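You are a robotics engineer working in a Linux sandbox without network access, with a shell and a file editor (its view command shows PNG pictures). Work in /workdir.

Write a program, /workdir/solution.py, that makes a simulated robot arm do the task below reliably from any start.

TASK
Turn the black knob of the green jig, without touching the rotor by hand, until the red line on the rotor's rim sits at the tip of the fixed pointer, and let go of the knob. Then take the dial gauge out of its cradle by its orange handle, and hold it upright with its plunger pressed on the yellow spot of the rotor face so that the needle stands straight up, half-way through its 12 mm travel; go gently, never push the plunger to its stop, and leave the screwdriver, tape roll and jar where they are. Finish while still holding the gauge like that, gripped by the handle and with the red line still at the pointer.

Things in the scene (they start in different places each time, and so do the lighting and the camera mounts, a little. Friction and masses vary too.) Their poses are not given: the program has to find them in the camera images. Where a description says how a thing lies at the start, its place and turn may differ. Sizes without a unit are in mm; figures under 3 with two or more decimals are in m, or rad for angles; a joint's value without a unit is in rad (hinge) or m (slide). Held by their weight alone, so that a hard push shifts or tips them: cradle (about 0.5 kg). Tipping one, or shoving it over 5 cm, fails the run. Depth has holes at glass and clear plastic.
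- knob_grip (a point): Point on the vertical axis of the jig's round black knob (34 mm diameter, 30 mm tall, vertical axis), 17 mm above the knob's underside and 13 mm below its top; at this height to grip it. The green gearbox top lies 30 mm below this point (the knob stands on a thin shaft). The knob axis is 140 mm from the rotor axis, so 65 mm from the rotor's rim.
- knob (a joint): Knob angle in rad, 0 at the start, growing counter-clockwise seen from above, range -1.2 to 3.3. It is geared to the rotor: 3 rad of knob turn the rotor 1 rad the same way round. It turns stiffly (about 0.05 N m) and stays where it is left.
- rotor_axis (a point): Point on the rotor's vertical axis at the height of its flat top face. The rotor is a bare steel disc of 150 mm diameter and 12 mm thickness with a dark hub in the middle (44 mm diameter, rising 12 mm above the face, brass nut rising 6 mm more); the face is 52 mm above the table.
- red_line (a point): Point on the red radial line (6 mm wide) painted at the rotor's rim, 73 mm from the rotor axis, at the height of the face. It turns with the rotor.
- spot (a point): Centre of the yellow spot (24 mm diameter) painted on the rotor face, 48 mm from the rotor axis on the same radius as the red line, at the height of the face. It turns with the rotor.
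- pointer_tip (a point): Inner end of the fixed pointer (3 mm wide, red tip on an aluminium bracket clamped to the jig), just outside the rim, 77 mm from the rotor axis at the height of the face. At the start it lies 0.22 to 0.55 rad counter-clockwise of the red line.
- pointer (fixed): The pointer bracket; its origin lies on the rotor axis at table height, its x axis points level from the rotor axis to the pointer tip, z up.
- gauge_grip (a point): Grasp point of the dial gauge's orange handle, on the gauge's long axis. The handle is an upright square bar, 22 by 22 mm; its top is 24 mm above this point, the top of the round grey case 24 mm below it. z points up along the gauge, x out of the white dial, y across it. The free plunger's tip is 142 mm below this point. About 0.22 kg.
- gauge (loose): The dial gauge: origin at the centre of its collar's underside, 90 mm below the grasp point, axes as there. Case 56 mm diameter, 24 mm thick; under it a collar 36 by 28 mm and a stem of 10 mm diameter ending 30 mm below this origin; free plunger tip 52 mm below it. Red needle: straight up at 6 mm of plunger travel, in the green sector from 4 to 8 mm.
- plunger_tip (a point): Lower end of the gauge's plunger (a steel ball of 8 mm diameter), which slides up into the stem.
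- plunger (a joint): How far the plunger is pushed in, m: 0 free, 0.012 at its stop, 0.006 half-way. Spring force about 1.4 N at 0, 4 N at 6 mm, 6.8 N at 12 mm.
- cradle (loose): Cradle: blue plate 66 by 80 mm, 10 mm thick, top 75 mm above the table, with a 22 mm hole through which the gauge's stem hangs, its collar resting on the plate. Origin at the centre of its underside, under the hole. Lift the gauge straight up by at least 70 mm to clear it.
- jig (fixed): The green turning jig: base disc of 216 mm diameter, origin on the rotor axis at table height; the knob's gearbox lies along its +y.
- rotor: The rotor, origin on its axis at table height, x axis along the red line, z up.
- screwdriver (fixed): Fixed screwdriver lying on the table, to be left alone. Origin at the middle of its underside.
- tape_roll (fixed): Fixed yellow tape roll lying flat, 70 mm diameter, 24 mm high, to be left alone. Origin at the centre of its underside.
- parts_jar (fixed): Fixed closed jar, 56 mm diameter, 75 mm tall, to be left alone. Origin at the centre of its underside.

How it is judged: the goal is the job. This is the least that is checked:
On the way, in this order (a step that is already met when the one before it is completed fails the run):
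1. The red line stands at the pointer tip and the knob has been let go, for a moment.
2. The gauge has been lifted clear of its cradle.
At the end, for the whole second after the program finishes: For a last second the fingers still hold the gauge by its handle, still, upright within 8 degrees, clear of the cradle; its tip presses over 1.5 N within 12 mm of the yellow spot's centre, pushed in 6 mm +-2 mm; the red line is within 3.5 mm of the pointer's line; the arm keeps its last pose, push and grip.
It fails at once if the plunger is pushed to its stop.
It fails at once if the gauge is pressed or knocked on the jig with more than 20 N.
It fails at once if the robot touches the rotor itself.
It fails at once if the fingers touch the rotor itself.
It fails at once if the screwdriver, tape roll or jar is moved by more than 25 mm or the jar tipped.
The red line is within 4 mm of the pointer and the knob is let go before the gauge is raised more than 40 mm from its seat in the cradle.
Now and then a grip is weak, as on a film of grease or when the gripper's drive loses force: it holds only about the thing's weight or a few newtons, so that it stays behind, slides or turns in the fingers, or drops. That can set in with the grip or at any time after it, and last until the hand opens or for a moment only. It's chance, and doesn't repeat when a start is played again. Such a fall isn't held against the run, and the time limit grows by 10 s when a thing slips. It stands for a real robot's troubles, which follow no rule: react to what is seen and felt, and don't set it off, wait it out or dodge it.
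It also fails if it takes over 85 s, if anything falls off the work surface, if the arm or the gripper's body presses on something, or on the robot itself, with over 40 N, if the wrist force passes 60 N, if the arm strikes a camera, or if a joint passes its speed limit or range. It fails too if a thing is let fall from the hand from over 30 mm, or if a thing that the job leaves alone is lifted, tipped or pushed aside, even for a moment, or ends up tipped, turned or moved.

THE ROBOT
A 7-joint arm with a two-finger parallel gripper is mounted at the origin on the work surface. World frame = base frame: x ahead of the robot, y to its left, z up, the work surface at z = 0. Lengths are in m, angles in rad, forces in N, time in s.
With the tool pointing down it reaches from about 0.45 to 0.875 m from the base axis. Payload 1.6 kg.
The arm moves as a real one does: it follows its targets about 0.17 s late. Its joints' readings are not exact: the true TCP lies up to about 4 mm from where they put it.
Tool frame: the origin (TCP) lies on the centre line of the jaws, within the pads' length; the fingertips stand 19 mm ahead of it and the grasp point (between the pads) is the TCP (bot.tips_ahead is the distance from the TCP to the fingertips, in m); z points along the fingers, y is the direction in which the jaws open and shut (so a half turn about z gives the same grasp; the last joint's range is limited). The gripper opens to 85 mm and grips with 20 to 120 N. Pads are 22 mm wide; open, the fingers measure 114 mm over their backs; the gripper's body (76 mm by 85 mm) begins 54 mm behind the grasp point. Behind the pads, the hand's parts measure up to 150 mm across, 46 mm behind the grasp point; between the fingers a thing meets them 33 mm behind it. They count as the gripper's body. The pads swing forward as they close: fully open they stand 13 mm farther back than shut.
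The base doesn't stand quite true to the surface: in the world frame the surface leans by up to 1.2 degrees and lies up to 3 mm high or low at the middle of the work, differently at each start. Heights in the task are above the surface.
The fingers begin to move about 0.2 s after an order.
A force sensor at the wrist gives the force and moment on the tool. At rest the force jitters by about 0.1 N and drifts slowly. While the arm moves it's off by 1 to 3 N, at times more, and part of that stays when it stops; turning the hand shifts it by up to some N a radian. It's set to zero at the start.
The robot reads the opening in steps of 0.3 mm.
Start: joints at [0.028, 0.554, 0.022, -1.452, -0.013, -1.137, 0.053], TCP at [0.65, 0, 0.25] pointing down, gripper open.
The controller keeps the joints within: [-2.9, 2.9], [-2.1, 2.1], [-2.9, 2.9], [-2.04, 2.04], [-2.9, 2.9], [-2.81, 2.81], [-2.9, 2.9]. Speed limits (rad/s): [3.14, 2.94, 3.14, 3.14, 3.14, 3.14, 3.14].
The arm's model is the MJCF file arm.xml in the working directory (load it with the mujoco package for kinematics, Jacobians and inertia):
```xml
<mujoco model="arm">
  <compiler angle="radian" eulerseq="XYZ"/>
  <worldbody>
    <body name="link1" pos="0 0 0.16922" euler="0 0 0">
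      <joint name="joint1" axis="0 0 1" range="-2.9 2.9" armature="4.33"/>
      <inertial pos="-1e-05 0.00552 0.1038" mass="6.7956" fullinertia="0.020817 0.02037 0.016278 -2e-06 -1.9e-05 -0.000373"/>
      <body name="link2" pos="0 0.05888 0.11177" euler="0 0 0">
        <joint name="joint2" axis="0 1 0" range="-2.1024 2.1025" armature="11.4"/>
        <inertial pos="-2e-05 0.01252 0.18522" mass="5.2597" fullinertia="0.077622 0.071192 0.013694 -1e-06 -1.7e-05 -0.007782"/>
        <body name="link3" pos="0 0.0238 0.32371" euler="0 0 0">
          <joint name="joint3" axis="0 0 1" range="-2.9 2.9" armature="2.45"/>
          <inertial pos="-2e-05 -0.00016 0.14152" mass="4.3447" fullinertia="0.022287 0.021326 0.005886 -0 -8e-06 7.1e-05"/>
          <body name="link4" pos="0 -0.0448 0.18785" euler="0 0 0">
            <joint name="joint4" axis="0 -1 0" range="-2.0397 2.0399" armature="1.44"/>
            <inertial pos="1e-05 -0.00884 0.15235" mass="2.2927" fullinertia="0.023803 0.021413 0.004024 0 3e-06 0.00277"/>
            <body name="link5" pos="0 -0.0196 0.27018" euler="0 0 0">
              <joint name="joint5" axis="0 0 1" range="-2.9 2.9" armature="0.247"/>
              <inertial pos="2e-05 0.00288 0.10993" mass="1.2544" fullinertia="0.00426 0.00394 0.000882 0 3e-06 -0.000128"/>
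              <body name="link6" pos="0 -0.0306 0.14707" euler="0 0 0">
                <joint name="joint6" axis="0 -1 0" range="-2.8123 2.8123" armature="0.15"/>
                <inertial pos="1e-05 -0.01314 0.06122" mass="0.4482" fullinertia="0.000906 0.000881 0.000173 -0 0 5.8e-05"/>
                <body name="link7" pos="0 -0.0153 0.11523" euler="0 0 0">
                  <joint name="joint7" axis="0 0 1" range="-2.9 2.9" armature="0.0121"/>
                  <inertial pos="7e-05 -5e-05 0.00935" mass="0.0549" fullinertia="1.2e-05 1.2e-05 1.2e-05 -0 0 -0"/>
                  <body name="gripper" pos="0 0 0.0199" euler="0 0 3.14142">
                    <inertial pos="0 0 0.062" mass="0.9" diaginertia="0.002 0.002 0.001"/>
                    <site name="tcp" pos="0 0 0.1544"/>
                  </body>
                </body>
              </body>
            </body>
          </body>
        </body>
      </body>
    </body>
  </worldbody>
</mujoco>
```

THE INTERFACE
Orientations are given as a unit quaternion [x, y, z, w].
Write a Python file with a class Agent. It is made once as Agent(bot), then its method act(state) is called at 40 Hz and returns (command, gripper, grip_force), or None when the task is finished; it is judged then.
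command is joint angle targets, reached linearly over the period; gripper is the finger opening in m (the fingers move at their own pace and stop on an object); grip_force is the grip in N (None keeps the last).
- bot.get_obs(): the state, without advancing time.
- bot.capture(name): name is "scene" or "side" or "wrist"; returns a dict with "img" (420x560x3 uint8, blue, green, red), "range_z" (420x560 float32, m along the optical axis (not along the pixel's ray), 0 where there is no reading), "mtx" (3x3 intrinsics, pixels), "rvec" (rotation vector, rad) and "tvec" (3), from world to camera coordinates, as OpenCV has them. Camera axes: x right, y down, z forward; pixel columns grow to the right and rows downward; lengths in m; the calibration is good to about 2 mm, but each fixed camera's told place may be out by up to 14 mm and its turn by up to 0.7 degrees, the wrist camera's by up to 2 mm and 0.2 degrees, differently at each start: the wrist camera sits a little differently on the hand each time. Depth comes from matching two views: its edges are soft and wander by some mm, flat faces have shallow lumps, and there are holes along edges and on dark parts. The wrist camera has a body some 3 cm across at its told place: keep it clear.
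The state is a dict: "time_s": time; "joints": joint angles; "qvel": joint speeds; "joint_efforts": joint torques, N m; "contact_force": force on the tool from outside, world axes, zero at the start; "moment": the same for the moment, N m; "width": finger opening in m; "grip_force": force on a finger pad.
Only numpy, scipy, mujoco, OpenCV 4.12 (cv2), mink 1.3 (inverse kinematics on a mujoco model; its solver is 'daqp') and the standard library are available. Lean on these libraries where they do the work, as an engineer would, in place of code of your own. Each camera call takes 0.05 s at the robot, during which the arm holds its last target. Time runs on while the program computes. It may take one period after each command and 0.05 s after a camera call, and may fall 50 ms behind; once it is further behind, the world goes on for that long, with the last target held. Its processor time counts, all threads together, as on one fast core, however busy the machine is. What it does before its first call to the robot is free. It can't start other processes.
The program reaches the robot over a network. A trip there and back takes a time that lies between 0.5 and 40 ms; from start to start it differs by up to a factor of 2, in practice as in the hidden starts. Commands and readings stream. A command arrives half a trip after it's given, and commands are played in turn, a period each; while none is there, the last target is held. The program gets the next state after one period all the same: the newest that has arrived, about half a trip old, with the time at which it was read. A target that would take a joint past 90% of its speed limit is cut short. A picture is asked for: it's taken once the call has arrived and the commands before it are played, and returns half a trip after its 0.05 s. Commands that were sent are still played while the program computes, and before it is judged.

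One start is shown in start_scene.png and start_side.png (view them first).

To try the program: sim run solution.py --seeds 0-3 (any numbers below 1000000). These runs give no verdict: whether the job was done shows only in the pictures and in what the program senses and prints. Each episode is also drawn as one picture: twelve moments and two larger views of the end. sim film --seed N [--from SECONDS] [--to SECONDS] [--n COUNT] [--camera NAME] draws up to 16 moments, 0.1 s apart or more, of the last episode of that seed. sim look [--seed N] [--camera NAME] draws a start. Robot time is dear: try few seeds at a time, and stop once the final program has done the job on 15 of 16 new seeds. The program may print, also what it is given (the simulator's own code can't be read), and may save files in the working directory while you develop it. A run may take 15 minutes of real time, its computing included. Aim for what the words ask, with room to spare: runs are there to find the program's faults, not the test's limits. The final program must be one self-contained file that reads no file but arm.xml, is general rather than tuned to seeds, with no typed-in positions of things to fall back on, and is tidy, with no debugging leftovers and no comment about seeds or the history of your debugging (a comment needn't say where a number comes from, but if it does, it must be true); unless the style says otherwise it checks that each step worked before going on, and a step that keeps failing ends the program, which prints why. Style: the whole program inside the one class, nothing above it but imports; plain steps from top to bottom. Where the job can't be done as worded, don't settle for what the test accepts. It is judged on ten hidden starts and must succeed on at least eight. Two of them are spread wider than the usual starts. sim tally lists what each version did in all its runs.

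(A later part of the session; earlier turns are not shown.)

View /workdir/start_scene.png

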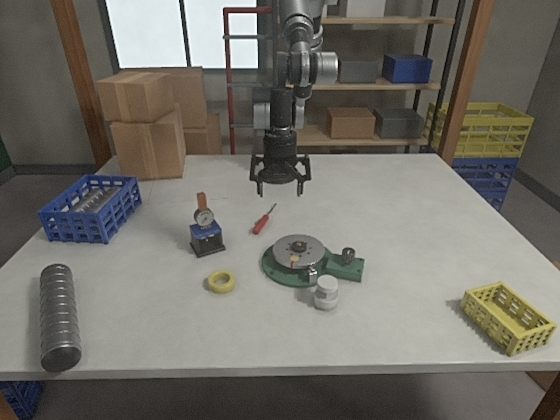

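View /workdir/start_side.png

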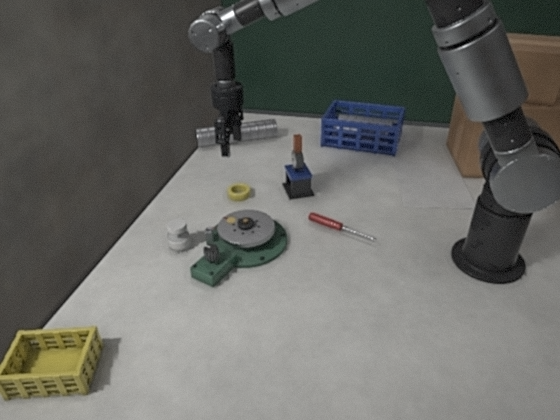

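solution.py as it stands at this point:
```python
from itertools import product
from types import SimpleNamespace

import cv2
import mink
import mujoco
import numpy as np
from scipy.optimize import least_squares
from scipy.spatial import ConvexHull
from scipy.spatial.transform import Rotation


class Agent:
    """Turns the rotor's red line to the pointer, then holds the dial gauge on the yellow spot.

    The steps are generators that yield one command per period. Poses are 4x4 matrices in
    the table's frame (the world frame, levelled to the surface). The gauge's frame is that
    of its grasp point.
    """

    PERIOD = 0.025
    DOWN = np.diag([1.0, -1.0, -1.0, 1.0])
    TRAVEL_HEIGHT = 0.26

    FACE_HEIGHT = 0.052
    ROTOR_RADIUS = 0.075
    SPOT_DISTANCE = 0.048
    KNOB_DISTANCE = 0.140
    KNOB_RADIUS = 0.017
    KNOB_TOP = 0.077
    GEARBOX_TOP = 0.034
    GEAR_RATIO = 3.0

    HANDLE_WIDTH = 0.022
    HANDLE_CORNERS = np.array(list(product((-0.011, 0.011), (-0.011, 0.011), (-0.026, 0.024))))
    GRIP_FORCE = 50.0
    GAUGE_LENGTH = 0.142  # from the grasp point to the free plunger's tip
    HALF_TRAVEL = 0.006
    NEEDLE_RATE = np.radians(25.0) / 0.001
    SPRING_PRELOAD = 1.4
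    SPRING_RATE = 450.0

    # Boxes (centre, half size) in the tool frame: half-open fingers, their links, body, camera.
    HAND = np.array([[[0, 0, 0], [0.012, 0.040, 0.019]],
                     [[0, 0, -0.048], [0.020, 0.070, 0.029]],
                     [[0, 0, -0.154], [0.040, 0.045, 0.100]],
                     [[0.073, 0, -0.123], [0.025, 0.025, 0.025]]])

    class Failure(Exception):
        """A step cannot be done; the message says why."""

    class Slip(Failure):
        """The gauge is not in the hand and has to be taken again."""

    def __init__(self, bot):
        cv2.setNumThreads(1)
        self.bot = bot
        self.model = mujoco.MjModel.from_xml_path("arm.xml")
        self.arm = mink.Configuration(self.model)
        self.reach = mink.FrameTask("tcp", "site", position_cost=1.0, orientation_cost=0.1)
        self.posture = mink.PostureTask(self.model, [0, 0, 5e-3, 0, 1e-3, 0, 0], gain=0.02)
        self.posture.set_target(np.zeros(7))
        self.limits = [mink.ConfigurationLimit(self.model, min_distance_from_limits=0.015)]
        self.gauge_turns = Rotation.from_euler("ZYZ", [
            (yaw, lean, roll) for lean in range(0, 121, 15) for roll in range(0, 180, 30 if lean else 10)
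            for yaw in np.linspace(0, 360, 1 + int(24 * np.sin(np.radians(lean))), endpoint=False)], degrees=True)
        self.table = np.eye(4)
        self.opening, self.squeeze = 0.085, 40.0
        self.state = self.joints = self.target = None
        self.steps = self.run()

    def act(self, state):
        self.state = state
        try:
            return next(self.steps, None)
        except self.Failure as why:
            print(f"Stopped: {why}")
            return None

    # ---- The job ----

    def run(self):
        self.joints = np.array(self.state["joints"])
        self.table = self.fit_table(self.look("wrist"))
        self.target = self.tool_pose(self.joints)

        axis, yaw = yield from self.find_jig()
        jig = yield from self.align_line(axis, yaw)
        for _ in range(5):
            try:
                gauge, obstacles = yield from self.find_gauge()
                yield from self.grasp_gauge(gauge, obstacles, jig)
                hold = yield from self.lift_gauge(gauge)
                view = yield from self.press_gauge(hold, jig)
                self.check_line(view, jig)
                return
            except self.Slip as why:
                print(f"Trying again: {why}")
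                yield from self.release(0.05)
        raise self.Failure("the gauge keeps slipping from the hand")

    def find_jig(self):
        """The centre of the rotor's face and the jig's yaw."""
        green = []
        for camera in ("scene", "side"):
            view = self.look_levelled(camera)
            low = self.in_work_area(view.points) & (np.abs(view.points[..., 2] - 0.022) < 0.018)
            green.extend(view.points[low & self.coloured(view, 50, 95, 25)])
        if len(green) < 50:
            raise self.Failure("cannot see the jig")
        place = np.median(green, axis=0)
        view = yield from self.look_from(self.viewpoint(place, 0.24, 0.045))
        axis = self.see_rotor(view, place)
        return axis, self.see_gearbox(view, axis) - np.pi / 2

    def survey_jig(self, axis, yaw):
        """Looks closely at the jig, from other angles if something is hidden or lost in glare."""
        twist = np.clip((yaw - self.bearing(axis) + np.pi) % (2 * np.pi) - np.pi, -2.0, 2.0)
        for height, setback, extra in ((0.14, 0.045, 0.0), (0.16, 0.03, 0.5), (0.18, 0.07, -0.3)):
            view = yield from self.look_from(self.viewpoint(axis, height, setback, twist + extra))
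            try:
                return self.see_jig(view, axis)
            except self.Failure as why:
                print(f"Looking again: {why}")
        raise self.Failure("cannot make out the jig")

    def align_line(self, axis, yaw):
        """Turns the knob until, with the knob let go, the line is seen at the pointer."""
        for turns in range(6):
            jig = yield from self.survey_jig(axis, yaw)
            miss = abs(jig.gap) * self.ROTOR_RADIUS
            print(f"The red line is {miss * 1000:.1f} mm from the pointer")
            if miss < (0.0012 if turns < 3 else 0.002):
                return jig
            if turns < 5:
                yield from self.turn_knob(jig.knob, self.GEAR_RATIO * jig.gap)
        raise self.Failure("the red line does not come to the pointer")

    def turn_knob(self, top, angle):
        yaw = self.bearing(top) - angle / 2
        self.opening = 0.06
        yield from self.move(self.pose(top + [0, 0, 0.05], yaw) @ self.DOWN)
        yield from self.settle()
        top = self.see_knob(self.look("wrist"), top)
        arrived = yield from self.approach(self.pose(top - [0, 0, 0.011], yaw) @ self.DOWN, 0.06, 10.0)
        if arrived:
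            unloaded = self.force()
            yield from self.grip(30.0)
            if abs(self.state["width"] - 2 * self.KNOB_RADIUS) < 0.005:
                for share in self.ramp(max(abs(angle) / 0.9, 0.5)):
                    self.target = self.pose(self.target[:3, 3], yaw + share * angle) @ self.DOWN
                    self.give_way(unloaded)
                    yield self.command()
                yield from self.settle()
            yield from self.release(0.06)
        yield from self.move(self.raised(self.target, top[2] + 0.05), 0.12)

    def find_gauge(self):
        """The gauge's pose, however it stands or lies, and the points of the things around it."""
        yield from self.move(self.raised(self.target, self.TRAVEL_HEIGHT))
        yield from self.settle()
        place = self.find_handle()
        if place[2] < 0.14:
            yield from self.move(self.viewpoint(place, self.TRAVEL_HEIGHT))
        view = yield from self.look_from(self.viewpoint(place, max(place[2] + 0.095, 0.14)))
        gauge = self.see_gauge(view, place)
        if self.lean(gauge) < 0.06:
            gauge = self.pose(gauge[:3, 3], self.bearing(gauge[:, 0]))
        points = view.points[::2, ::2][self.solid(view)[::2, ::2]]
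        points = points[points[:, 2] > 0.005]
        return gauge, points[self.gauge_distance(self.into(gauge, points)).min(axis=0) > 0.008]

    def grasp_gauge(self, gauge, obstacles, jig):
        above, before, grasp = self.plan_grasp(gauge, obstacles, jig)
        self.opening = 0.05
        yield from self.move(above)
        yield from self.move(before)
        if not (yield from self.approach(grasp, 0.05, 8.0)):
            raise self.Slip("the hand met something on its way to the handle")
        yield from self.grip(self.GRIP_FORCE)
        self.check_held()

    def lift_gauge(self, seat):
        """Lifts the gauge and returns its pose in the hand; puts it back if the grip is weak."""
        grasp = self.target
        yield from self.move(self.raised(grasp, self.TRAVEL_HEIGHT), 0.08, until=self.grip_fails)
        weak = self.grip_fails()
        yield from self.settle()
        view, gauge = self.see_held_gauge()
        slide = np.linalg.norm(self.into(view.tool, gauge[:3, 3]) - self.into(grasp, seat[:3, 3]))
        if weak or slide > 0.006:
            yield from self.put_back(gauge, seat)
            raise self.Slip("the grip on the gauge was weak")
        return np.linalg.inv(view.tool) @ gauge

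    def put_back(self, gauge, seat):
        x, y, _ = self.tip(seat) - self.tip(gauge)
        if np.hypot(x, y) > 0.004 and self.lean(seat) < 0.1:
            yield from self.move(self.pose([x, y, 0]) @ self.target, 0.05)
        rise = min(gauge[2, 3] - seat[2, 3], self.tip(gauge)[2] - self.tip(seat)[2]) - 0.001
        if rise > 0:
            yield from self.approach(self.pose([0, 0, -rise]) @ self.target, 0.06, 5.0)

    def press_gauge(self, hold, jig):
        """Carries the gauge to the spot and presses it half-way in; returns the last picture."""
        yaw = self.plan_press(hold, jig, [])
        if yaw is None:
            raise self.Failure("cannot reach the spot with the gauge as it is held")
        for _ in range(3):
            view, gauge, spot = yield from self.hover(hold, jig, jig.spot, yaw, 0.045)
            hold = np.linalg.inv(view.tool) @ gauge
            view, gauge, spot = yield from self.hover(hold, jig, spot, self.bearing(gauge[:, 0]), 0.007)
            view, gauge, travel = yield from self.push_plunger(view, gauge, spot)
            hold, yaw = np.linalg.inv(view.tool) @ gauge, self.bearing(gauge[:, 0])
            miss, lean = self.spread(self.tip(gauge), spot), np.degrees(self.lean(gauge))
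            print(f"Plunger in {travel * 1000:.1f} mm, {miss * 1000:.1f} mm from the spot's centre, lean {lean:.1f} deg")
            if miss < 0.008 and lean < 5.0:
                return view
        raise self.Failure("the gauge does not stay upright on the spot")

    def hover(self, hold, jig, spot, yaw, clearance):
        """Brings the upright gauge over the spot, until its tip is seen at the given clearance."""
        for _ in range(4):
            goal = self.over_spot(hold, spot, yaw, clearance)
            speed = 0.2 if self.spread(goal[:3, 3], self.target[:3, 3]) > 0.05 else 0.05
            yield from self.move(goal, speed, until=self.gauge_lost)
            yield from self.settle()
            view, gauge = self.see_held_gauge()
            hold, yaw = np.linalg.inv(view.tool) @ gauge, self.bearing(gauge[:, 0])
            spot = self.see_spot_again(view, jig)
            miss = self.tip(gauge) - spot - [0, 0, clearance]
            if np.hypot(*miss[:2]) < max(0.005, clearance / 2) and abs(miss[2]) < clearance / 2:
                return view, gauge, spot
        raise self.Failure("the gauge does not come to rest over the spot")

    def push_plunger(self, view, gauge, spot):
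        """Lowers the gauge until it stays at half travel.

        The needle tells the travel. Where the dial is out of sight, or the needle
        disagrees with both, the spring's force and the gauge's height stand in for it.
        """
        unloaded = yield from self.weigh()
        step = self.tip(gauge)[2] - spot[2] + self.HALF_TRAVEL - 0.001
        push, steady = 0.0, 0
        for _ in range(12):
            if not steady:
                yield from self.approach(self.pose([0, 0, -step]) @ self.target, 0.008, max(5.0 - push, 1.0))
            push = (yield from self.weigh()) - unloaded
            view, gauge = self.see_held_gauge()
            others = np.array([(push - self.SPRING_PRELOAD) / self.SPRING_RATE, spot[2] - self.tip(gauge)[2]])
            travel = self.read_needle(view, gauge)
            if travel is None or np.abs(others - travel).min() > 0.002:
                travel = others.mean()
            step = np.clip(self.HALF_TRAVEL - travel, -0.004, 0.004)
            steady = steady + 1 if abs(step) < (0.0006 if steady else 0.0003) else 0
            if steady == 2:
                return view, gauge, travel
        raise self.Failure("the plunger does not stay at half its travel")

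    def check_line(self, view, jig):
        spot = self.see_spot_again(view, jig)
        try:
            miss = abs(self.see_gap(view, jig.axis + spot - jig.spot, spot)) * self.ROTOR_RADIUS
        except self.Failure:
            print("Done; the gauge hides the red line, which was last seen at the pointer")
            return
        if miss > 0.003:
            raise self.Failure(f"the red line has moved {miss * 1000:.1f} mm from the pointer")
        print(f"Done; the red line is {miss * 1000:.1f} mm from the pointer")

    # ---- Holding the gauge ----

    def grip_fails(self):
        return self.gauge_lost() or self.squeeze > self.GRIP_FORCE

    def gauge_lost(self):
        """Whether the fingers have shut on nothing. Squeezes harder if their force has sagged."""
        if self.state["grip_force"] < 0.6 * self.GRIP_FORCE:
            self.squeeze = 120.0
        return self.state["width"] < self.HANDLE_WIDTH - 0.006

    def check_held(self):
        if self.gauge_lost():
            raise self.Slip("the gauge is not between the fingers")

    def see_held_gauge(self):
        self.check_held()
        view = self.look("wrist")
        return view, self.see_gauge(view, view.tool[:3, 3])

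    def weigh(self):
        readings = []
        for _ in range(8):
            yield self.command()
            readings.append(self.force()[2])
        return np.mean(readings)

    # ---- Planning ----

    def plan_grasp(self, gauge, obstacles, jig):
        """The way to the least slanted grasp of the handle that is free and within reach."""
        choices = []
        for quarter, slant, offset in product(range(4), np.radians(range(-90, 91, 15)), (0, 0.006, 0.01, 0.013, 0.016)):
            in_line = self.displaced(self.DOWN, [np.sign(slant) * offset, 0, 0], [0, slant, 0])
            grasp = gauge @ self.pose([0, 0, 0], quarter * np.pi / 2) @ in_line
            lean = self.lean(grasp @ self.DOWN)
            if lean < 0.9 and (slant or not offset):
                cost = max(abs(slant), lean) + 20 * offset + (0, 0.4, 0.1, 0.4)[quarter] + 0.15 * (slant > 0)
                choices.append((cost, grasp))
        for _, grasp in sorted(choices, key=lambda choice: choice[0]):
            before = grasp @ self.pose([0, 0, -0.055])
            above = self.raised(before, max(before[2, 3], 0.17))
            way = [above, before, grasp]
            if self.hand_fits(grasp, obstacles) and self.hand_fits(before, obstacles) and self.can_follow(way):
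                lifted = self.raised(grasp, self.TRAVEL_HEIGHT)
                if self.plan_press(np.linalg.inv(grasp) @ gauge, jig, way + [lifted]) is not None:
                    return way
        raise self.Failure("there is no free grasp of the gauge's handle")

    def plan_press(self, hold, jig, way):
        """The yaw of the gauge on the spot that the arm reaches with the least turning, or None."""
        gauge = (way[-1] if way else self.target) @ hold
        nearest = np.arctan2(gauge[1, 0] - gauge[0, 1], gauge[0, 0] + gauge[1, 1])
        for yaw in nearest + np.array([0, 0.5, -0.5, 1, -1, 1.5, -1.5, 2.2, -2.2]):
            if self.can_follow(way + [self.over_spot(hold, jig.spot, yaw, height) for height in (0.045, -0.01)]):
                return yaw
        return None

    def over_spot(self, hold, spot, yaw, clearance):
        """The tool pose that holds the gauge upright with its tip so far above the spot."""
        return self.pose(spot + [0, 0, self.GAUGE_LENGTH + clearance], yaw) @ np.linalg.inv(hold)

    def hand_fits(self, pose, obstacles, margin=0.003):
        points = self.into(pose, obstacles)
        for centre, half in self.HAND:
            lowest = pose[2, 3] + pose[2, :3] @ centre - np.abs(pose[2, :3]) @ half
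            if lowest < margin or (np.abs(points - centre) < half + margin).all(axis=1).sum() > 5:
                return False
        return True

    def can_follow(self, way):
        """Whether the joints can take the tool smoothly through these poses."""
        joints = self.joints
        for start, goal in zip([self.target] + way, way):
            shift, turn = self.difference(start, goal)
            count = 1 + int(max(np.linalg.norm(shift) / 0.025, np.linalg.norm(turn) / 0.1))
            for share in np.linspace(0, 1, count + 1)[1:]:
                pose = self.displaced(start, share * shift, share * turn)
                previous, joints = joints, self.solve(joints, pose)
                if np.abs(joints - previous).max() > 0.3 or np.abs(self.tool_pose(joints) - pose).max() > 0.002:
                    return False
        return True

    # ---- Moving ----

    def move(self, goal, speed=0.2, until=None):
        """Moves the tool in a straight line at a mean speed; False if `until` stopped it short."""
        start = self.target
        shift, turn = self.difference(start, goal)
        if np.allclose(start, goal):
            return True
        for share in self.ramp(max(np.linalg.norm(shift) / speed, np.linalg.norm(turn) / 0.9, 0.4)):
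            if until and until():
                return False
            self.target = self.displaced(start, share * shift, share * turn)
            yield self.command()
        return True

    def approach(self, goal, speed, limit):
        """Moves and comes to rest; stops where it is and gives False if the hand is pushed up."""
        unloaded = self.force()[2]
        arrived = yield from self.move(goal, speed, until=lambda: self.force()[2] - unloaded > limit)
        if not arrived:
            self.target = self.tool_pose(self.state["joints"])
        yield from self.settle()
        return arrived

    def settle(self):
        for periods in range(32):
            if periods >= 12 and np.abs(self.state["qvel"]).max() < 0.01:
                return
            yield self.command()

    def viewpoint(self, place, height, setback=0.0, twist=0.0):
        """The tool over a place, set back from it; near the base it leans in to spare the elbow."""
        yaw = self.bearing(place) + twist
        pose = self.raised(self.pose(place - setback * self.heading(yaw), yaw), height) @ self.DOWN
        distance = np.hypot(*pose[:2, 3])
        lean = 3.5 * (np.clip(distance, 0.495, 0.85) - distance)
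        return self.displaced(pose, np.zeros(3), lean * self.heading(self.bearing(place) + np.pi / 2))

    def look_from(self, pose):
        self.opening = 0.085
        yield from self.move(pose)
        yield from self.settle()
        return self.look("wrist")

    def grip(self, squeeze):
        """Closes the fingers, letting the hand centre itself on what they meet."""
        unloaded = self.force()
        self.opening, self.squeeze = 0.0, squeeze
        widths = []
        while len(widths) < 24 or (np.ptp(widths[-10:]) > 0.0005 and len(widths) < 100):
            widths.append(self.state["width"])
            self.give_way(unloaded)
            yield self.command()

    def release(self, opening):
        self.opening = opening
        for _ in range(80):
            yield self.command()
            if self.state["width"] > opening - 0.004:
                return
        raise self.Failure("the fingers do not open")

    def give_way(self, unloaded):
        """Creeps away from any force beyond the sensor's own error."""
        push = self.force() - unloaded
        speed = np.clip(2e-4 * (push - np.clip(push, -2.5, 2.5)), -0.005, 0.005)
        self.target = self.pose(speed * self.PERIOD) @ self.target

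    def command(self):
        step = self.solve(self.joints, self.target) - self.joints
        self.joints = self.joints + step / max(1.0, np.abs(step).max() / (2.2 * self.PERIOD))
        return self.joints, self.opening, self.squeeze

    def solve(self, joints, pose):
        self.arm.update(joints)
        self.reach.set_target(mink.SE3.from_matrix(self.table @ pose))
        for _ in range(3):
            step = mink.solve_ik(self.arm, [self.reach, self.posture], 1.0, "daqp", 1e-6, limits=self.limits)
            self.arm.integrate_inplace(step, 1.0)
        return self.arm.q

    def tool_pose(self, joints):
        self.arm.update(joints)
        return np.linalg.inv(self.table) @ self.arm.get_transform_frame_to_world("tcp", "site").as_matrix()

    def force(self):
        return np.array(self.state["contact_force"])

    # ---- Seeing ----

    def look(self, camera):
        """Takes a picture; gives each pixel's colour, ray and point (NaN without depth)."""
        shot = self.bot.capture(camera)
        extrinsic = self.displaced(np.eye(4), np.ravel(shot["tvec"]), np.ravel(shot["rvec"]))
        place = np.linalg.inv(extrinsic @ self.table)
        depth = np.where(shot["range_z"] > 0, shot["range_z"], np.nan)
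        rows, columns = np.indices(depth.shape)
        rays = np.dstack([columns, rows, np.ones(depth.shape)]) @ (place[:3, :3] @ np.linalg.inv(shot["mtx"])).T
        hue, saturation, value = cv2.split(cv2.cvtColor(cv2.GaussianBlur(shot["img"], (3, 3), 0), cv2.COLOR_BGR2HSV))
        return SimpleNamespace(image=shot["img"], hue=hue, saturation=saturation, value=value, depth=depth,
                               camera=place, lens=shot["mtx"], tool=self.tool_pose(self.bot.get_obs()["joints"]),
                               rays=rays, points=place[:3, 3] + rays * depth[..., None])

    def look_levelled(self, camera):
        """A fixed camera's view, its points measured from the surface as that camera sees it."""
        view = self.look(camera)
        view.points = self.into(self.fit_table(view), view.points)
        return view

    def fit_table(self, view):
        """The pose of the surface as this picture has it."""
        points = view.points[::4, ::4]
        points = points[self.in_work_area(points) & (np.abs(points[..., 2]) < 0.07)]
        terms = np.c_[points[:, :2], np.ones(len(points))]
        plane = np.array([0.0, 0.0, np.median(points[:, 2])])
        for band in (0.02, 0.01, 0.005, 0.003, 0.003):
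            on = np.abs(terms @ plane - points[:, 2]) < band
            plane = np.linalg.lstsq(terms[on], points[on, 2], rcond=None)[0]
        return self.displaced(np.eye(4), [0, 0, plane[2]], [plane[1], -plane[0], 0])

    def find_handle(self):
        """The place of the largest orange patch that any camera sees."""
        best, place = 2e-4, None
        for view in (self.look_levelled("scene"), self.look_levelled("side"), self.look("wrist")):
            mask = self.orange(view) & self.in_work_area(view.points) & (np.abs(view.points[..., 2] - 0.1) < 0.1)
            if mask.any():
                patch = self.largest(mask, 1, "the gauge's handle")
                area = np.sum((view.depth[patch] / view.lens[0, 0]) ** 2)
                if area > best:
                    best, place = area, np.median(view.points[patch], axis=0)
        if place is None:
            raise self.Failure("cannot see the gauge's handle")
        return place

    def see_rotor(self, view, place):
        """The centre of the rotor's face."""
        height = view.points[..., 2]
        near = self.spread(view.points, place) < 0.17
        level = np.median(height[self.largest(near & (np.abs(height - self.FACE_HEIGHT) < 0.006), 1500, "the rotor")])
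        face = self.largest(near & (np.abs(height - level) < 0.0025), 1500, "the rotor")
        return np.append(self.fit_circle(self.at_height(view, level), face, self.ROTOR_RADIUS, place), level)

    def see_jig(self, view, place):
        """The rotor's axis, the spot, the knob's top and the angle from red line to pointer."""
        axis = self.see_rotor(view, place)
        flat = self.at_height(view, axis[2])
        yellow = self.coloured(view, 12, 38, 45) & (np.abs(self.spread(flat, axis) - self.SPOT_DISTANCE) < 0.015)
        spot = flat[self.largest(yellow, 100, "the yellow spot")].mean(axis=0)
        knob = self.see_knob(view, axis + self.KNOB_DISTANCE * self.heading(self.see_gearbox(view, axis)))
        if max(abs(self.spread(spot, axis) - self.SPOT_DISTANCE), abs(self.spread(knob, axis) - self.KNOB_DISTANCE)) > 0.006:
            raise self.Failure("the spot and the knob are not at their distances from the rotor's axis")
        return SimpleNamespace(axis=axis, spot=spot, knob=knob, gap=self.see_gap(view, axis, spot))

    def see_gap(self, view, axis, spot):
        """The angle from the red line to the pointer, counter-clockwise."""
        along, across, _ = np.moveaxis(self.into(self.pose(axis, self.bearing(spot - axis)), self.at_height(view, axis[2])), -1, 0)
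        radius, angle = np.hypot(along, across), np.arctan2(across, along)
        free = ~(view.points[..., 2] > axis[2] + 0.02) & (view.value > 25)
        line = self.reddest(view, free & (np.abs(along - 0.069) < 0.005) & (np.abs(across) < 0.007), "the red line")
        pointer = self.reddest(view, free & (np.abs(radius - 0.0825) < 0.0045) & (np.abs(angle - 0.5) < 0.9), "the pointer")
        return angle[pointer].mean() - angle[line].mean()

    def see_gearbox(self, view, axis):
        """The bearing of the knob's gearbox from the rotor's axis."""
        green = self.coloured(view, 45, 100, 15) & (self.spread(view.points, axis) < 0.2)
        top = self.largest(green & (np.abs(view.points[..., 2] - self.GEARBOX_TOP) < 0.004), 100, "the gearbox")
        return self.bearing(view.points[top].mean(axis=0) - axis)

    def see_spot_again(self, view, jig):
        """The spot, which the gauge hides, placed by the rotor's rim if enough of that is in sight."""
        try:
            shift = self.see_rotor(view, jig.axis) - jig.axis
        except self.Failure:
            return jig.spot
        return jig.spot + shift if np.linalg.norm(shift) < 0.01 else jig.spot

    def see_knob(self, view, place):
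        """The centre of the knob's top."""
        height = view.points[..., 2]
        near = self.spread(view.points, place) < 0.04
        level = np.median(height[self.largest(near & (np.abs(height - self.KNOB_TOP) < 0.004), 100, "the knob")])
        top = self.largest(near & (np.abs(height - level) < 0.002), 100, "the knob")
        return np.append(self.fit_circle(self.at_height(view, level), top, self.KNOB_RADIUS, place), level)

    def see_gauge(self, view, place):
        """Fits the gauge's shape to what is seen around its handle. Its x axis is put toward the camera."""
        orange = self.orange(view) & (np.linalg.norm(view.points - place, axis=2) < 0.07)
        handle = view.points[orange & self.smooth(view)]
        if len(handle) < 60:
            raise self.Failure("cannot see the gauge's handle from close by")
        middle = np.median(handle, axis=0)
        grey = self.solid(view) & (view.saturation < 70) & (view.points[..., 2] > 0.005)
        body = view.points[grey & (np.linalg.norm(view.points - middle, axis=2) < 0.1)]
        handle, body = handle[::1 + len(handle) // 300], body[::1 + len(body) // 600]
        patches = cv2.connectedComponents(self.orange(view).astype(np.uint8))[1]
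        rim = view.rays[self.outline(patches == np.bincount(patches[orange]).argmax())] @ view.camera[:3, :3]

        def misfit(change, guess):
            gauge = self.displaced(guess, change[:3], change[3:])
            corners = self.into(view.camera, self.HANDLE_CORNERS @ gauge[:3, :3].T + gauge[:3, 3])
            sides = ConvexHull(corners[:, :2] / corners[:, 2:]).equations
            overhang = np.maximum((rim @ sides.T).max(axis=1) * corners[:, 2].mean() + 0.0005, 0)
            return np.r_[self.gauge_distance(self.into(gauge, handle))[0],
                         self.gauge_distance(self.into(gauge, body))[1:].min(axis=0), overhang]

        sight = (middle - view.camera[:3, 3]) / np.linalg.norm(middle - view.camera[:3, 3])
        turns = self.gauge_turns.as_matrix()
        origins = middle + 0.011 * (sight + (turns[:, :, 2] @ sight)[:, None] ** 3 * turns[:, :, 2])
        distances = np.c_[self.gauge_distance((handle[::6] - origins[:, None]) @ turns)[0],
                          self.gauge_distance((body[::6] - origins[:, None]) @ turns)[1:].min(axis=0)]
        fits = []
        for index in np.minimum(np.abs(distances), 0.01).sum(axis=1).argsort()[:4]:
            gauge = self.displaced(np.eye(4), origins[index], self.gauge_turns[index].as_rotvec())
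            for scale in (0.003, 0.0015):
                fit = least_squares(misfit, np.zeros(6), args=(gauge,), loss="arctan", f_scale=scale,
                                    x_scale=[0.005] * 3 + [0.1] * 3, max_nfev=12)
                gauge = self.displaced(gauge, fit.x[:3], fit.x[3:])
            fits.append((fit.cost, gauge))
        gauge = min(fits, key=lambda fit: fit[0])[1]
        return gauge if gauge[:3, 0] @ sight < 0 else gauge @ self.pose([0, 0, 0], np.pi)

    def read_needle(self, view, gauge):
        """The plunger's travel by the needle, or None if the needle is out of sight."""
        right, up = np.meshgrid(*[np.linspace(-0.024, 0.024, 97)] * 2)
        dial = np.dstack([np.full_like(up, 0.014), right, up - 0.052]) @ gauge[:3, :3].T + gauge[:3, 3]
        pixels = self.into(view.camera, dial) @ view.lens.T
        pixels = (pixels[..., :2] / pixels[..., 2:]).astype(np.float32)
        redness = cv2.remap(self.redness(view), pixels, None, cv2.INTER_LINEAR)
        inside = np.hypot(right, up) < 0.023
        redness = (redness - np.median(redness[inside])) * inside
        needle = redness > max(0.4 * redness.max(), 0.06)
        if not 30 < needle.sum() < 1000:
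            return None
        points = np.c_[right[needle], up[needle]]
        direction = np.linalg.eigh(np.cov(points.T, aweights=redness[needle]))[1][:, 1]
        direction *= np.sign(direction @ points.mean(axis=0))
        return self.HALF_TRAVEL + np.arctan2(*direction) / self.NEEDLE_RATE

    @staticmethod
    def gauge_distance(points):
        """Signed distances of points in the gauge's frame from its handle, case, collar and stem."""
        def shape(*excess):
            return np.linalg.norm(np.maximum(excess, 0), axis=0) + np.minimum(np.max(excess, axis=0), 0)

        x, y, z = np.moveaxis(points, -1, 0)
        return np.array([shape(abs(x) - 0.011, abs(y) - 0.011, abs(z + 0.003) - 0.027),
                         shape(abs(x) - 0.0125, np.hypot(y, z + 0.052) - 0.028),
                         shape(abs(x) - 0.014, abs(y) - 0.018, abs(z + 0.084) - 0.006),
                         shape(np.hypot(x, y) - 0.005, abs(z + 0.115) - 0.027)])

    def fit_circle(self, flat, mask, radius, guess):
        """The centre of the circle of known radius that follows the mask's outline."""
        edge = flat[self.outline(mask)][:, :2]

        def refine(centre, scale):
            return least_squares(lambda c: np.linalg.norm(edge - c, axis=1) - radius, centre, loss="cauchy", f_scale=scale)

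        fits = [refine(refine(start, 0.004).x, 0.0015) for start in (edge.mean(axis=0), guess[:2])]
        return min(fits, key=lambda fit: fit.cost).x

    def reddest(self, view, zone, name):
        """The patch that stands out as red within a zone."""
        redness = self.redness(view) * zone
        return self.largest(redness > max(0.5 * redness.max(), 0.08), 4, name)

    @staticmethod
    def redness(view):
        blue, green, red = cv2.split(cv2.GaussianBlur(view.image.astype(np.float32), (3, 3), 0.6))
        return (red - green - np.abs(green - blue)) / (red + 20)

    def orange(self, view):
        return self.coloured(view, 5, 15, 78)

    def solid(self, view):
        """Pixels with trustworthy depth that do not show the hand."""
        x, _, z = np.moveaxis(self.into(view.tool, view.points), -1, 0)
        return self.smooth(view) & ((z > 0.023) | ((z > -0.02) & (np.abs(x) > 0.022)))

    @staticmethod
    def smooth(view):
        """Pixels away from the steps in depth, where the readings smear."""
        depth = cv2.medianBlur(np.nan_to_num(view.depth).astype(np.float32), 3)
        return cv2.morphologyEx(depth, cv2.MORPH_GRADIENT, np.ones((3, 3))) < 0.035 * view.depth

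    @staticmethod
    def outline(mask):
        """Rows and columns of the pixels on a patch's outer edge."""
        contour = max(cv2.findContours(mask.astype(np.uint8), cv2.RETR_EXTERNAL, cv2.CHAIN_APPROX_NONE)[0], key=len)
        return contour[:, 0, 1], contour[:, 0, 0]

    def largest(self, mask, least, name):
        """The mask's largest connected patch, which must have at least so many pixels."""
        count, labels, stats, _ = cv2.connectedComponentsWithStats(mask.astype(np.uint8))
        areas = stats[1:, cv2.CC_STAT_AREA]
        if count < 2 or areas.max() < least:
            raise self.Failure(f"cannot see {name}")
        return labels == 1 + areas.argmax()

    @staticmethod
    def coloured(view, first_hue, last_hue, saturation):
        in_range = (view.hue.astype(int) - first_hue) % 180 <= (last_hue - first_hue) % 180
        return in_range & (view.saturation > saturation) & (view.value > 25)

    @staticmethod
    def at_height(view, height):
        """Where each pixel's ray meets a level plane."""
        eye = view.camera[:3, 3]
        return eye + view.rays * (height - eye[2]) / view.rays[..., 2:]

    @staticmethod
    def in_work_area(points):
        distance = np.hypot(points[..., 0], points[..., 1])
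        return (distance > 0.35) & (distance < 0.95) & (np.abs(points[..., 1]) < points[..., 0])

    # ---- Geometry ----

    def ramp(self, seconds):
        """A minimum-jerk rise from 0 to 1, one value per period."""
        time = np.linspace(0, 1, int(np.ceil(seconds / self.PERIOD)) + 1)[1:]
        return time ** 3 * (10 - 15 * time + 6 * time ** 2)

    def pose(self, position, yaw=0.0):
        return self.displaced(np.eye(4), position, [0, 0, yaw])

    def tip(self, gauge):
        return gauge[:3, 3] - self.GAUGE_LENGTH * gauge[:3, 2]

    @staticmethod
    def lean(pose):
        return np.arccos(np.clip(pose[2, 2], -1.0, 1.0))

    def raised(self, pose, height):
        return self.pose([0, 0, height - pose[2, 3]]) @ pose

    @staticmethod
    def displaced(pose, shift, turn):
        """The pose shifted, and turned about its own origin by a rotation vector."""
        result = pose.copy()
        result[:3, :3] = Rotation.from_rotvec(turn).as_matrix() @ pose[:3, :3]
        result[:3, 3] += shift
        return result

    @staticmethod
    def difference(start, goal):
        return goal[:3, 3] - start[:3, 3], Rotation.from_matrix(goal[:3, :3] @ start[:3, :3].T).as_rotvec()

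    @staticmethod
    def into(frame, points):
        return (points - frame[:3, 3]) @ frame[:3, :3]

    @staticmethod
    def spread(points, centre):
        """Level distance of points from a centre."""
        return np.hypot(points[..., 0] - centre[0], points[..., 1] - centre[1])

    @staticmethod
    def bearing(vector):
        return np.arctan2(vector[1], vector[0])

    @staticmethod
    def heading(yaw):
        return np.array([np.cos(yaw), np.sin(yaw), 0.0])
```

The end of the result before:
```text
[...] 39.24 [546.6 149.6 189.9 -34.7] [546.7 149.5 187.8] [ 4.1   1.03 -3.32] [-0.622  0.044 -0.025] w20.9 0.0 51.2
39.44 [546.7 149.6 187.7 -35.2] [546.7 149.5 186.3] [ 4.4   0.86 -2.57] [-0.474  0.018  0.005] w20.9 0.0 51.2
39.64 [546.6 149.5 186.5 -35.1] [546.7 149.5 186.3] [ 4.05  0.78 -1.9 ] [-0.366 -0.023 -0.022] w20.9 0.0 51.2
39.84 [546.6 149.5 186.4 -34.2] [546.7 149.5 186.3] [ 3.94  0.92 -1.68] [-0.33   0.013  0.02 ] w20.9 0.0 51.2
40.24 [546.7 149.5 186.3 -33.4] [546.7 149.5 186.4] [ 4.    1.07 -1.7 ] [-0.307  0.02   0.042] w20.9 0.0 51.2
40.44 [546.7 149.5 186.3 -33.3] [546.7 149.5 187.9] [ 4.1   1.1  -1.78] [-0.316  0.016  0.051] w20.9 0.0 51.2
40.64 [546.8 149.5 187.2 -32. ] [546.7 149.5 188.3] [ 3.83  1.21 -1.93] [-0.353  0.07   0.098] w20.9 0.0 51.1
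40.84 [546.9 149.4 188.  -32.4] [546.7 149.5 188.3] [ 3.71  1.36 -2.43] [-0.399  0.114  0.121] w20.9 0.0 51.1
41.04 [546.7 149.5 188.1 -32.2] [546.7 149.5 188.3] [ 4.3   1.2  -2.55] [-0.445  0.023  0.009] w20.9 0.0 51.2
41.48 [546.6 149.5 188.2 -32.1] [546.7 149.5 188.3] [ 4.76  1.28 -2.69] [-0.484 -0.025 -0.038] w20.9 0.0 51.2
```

```bash
cd /workdir; cp solution.py v3.py; cat > ed.py <<'E'
s=open('v3.py').read()
def between(a,b,new):
    global s
    i=s.index(a);j=s.index(b,i);s=s[:i]+new+s[j:]
def rep(a,b):
    global s
    assert s.count(a)==1,a
    s=s.replace(a,b)
rep("self.state = self.joints = self.target = None","self.state = self.joints = self.target = None\n        self.hold = None  # the gauge's pose in the tool frame")
rep("hold = yield from self.lift_gauge(gauge)","yield from self.lift_gauge(gauge)")
rep("self.press_gauge(hold, jig)","self.press_gauge(jig)")
rep("    GRIP_FORCE = 50.0\n","    GRIP_FORCE = 50.0\n    FULL_FORCE = 120.0\n")
between("        self.check_held()\n\n    def lift_gauge","    def put_back",'''        self.hold = None
        self.see_held_gauge()

    def lift_gauge(self, seat):
        """Lifts the gauge straight up; puts it back if the grip turns out weak."""
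        yield from self.move(self.raised(self.target, self.TRAVEL_HEIGHT), 0.08, until=self.grip_fails)
        yield from self.settle(self.gauge_lost)
        _, gauge = self.see_held_gauge()
        if self.grip_fails():
            yield from self.put_back(gauge, seat)
            raise self.Slip("the grip on the gauge was weak")

''')
between("    def press_gauge","    def check_line",'''    def press_gauge(self, jig):
        """Carries the gauge to the spot and presses it half-way in; returns the last picture."""
        yaw = self.plan_press(self.hold, jig, [])
        if yaw is None:
            raise self.Failure("cannot reach the spot with the gauge as it is held")
        for _ in range(3):
            _, gauge, spot = yield from self.hover(jig, jig.spot, yaw, 0.045)
            view, gauge, spot = yield from self.hover(jig, spot, self.bearing(gauge[:, 0]), 0.008)
            view, gauge, travel = yield from self.push_plunger(view, gauge, spot)
            miss, lean = self.spread(self.tip(gauge), spot), np.degrees(self.lean(gauge))
            print(f"Plunger in {travel * 1000:.1f} mm, {miss * 1000:.1f} mm from the spot's centre, lean {lean:.1f} deg")
            if miss < 0.008 and lean < 5.0:
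                return view
            yaw = self.bearing(gauge[:, 0])
        raise self.Failure("the gauge does not stay upright on the spot")

    def hover(self, jig, spot, yaw, clearance):
        """Brings the upright gauge over the spot, until its tip is seen at the given clearance."""
        for _ in range(4):
            goal = self.over_spot(self.hold, spot, yaw, clearance)
            speed = 0.2 if self.spread(goal[:3, 3], self.target[:3, 3]) > 0.05 else 0.05
            loaded = self.force()[2]
            yield from self.move(goal, speed, until=lambda: self.gauge_lost(loaded))
            yield from self.settle(self.gauge_lost)
            view, gauge = self.see_held_gauge()
            spot, yaw = self.see_spot_again(view, jig), self.bearing(gauge[:, 0])
            miss = self.tip(gauge) - spot - [0, 0, clearance]
            if np.hypot(*miss[:2]) < max(0.005, clearance / 2) and abs(miss[2]) < clearance / 2:
                return view, gauge, spot
        raise self.Failure("the gauge does not come to rest over the spot")

    def push_plunger(self, view, gauge, spot):
        """Lowers the hovering gauge until it stays at half travel.

        The needle tells the travel if it reads zero before contact and roughly agrees
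        with the spring's force afterwards; otherwise that force does.
        """
        zero = self.read_needle(view, gauge)
        dial_in_sight = zero is not None and abs(zero) < 0.001
        unloaded = yield from self.weigh()
        step = self.tip(gauge)[2] - spot[2] + self.HALF_TRAVEL - 0.002
        push, steady = 0.0, 0
        for _ in range(12):
            if not steady:
                yield from self.approach(self.pose([0, 0, -step]) @ self.target, 0.008, max(5.0 - push, 1.0))
            push = (yield from self.weigh()) - unloaded
            view, gauge = self.see_held_gauge()
            by_force = max((push - self.SPRING_PRELOAD) / self.SPRING_RATE, 0.0)
            by_needle = self.read_needle(view, gauge) if dial_in_sight else None
            travel = by_needle if by_needle is not None and abs(by_needle - by_force) < 0.004 else by_force
            step = np.clip(self.HALF_TRAVEL - travel, -0.003, 0.003)
            steady = steady + 1 if abs(step) < (0.0007 if steady else 0.0004) else 0
            if steady == 2:
                return view, gauge, travel
        raise self.Failure("the plunger does not stay at half its travel")

''')
between("    def gauge_lost","    def weigh",'''    def gauge_lost(self, loaded=np.inf):
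        """Whether the fingers have shut on nothing.

        Squeezes harder if their force sags, or if the wrist's upward force rises above
        `loaded`, as it does when the gauge's weight comes off.
        """
        if self.state["grip_force"] < 0.75 * self.GRIP_FORCE or self.force()[2] > loaded + 1.3:
            self.squeeze = self.FULL_FORCE
        return self.state["width"] < self.HANDLE_WIDTH - 0.006

    def see_held_gauge(self):
        """A wrist picture and the gauge's pose in it. Squeezes harder if the gauge has slid."""
        if self.gauge_lost():
            raise self.Slip("the gauge is not between the fingers")
        view = self.look("wrist")
        gauge = self.see_gauge(view, view.tool[:3, 3])
        hold = np.linalg.inv(view.tool) @ gauge
        if self.hold is not None and np.linalg.norm(hold[:3, 3] - self.hold[:3, 3]) > 0.0025:
            self.squeeze = self.FULL_FORCE
        self.hold = hold
        return view, gauge

''')
rep('''    def settle(self):
        for periods in range(32):
            if periods >= 12 and np.abs(self.state["qvel"]).max() < 0.01:
''','''    def settle(self, until=None):
        for periods in range(32):
            if (until and until()) or (periods >= 12 and np.abs(self.state["qvel"]).max() < 0.01):
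''')
rep("self.target = self.displaced(start, share * shift, share * turn)","self.target = self.part_way(start, goal, share)")
rep("Moves the tool in a straight line at a mean speed","Moves the tool to a pose at a mean speed")
between("                pose = self.displaced(start, share","                    return False",'''                pose = self.part_way(start, goal, share)
                previous, joints = joints, self.solve(joints, pose)
                off, askew = np.linalg.norm(self.difference(self.tool_pose(joints), pose), axis=1)
                if np.abs(joints - previous).max() > 0.3 or off > 0.003 or askew > 0.04:
''')
rep("    def tip(self",'''    def part_way(self, start, goal, share):
        """A pose between two others, on a path that curves round the robot's base."""
        shift, turn = self.difference(start, goal)
        pose = self.displaced(start, share * shift, share * turn)
        distance = (1 - share) * np.hypot(*start[:2, 3]) + share * np.hypot(*goal[:2, 3])
        pose[:2, 3] *= distance / np.hypot(*pose[:2, 3])
        return pose

    def tip(self''')
open('solution.py','w').write(s)
t=open('tail.txt').read().replace("""'force,geom',(f['others']*1e3).round(2))""","""'force %.2f geom %.2f'%(f.get('by_force',0)*1e3,1e3*(f['spot'][2]-self.tip(gauge)[2])))""")
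open('tail.txt','w').write(t)
E
python ed.py; sed -i 's/>-0.09/>-0.15 and self.target[2,3]>.25/' drop.txt; cat solution.py tail.txt drop.txt > devdrop.py; sim run devdrop.py --seeds 9-11
```

```text
seed 9: ran (84.48 s, 3.21 s of it while the program computed)
  peaks (forces smoothed over 0.04 s; joint_speed as a share of its limit): {'wrist_N': 15.6, 'joint_speed': 0.58}
  printed:
    The red line is 68.7 mm from the pointer
    The red line is 0.5 mm from the pointer
       t17.4 gauge [ 0.555  -0.2846  0.1653] z [0. 0. 1.] x [ 0.9322 -0.3619  0.    ]
       t20.0 hold [-0.3 -0.3 -0.2] [ 0.2 -0.4 -0.4] 51
       t21.8 hold [-0.3 -0.4 -0.2] [ 0.1 -0.4 -0.3] 50
    Trying again: the gauge is not between the fingers
       t26.6 gauge [0.6948 0.1532 0.012 ] z [-0.643   0.7639 -0.0544] x [-0.0332  0.0432  0.9985]
       t31.9 hold [ 9.6 -0.3 -8.9] [ 68.1   0.1 166.4] 17
       t32.4 hold [ 9.4 -0.3 -8.9] [ 68.2  -0.1 166.2] 7
    Trying again: the grip on the gauge was weak
       t38.1 gauge [0.6942 0.1521 0.0119] z [-0.6379  0.7681 -0.0551] x [-0.0411  0.0375  0.9985]
       t43.4 hold [ 11.9  -0.5 -11. ] [ 67.9   2.1 165.8] 51
    Trying again: the gauge is not between the fingers
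       t51.0 gauge [0.654  0.2021 0.0122] z [-0.7409  0.6696 -0.0527] x [-0.0411  0.0332  0.9986]
       t56.2 hold [17.6 -4.3 -8.5] [ 32.1 -98.1  69.3] 51
       t59.8 hold [  7.9  -0.2 -14.2] [ 88.9  -0.1 156.3] 51
    Trying again: the grip on the gauge was weak
       t69.5 gauge [0.6534 0.2017 0.0121] z [-0.7406  0.6698 -0.0543] x [-0.0404  0.0363  0.9985]
       t74.8 hold [17.8 -5.2 -8. ] [ 32.7 -97.4  69.9] 51
       t78.3 hold [  7.8  -0.4 -14.1] [ 88.6   0.9 156.3] 51
    Trying again: the grip on the gauge was weak
    Stopped: the gauge keeps slipping from the hand
    d/r_329fb3.pkl 83.1
seed 10: ran (26.57 s, 0.87 s of it while the program computed)
  peaks (forces smoothed over 0.04 s; joint_speed as a share of its limit): {'wrist_N': 21.48, 'joint_speed': 0.57}
  printed:
    The red line is 66.6 mm from the pointer
    The red line is 0.8 mm from the pointer
       t15.6 gauge [ 0.4724 -0.2521  0.1658] z [0. 0. 1.] x [ 0.9963 -0.0862  0.    ]
       t18.3 hold [-0.9  2.  -0.1] [-0.6 -0.4 -0.3] 54
       t20.0 hold [-0.9  2.  -0.2] [-0.5 -0.4 -0.1] 53
    Trying again: the gauge is not between the fingers
       t25.0 gauge [0.7999 0.0261 0.011 ] z [ 0.9866  0.1599 -0.0325] x [0.0315 0.0085 0.9995]
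    Stopped: there is no free grasp of the gauge's handle
    d/r_0ebc85.pkl 25.0
seed 11: ran (21.02 s, 0.4 s of it while the program computed)
  peaks (forces smoothed over 0.04 s; joint_speed as a share of its limit): {'wrist_N': 9.99, 'joint_speed': 0.51}
  printed:
    The red line is 49.5 mm from the pointer
    The red line is 0.3 mm from the pointer
       t15.4 gauge [ 0.4855 -0.1038  0.1653] z [0. 0. 1.] x [0.9981 0.0613 0.    ]
       t18.1 hold [-0.4  0.1 -0.1] [-0.5 -0.2  0.1] 52
    Stopped: cannot see the gauge's handle from close by
    d/r_7ba081.pkl 19.7
seed 9 drawn, picture: /workdir/pics/film_16_9.png
seed 10 drawn, picture: /workdir/pics/film_16_10.png
seed 11 drawn, picture: /workdir/pics/film_16_11.png
3 run
```

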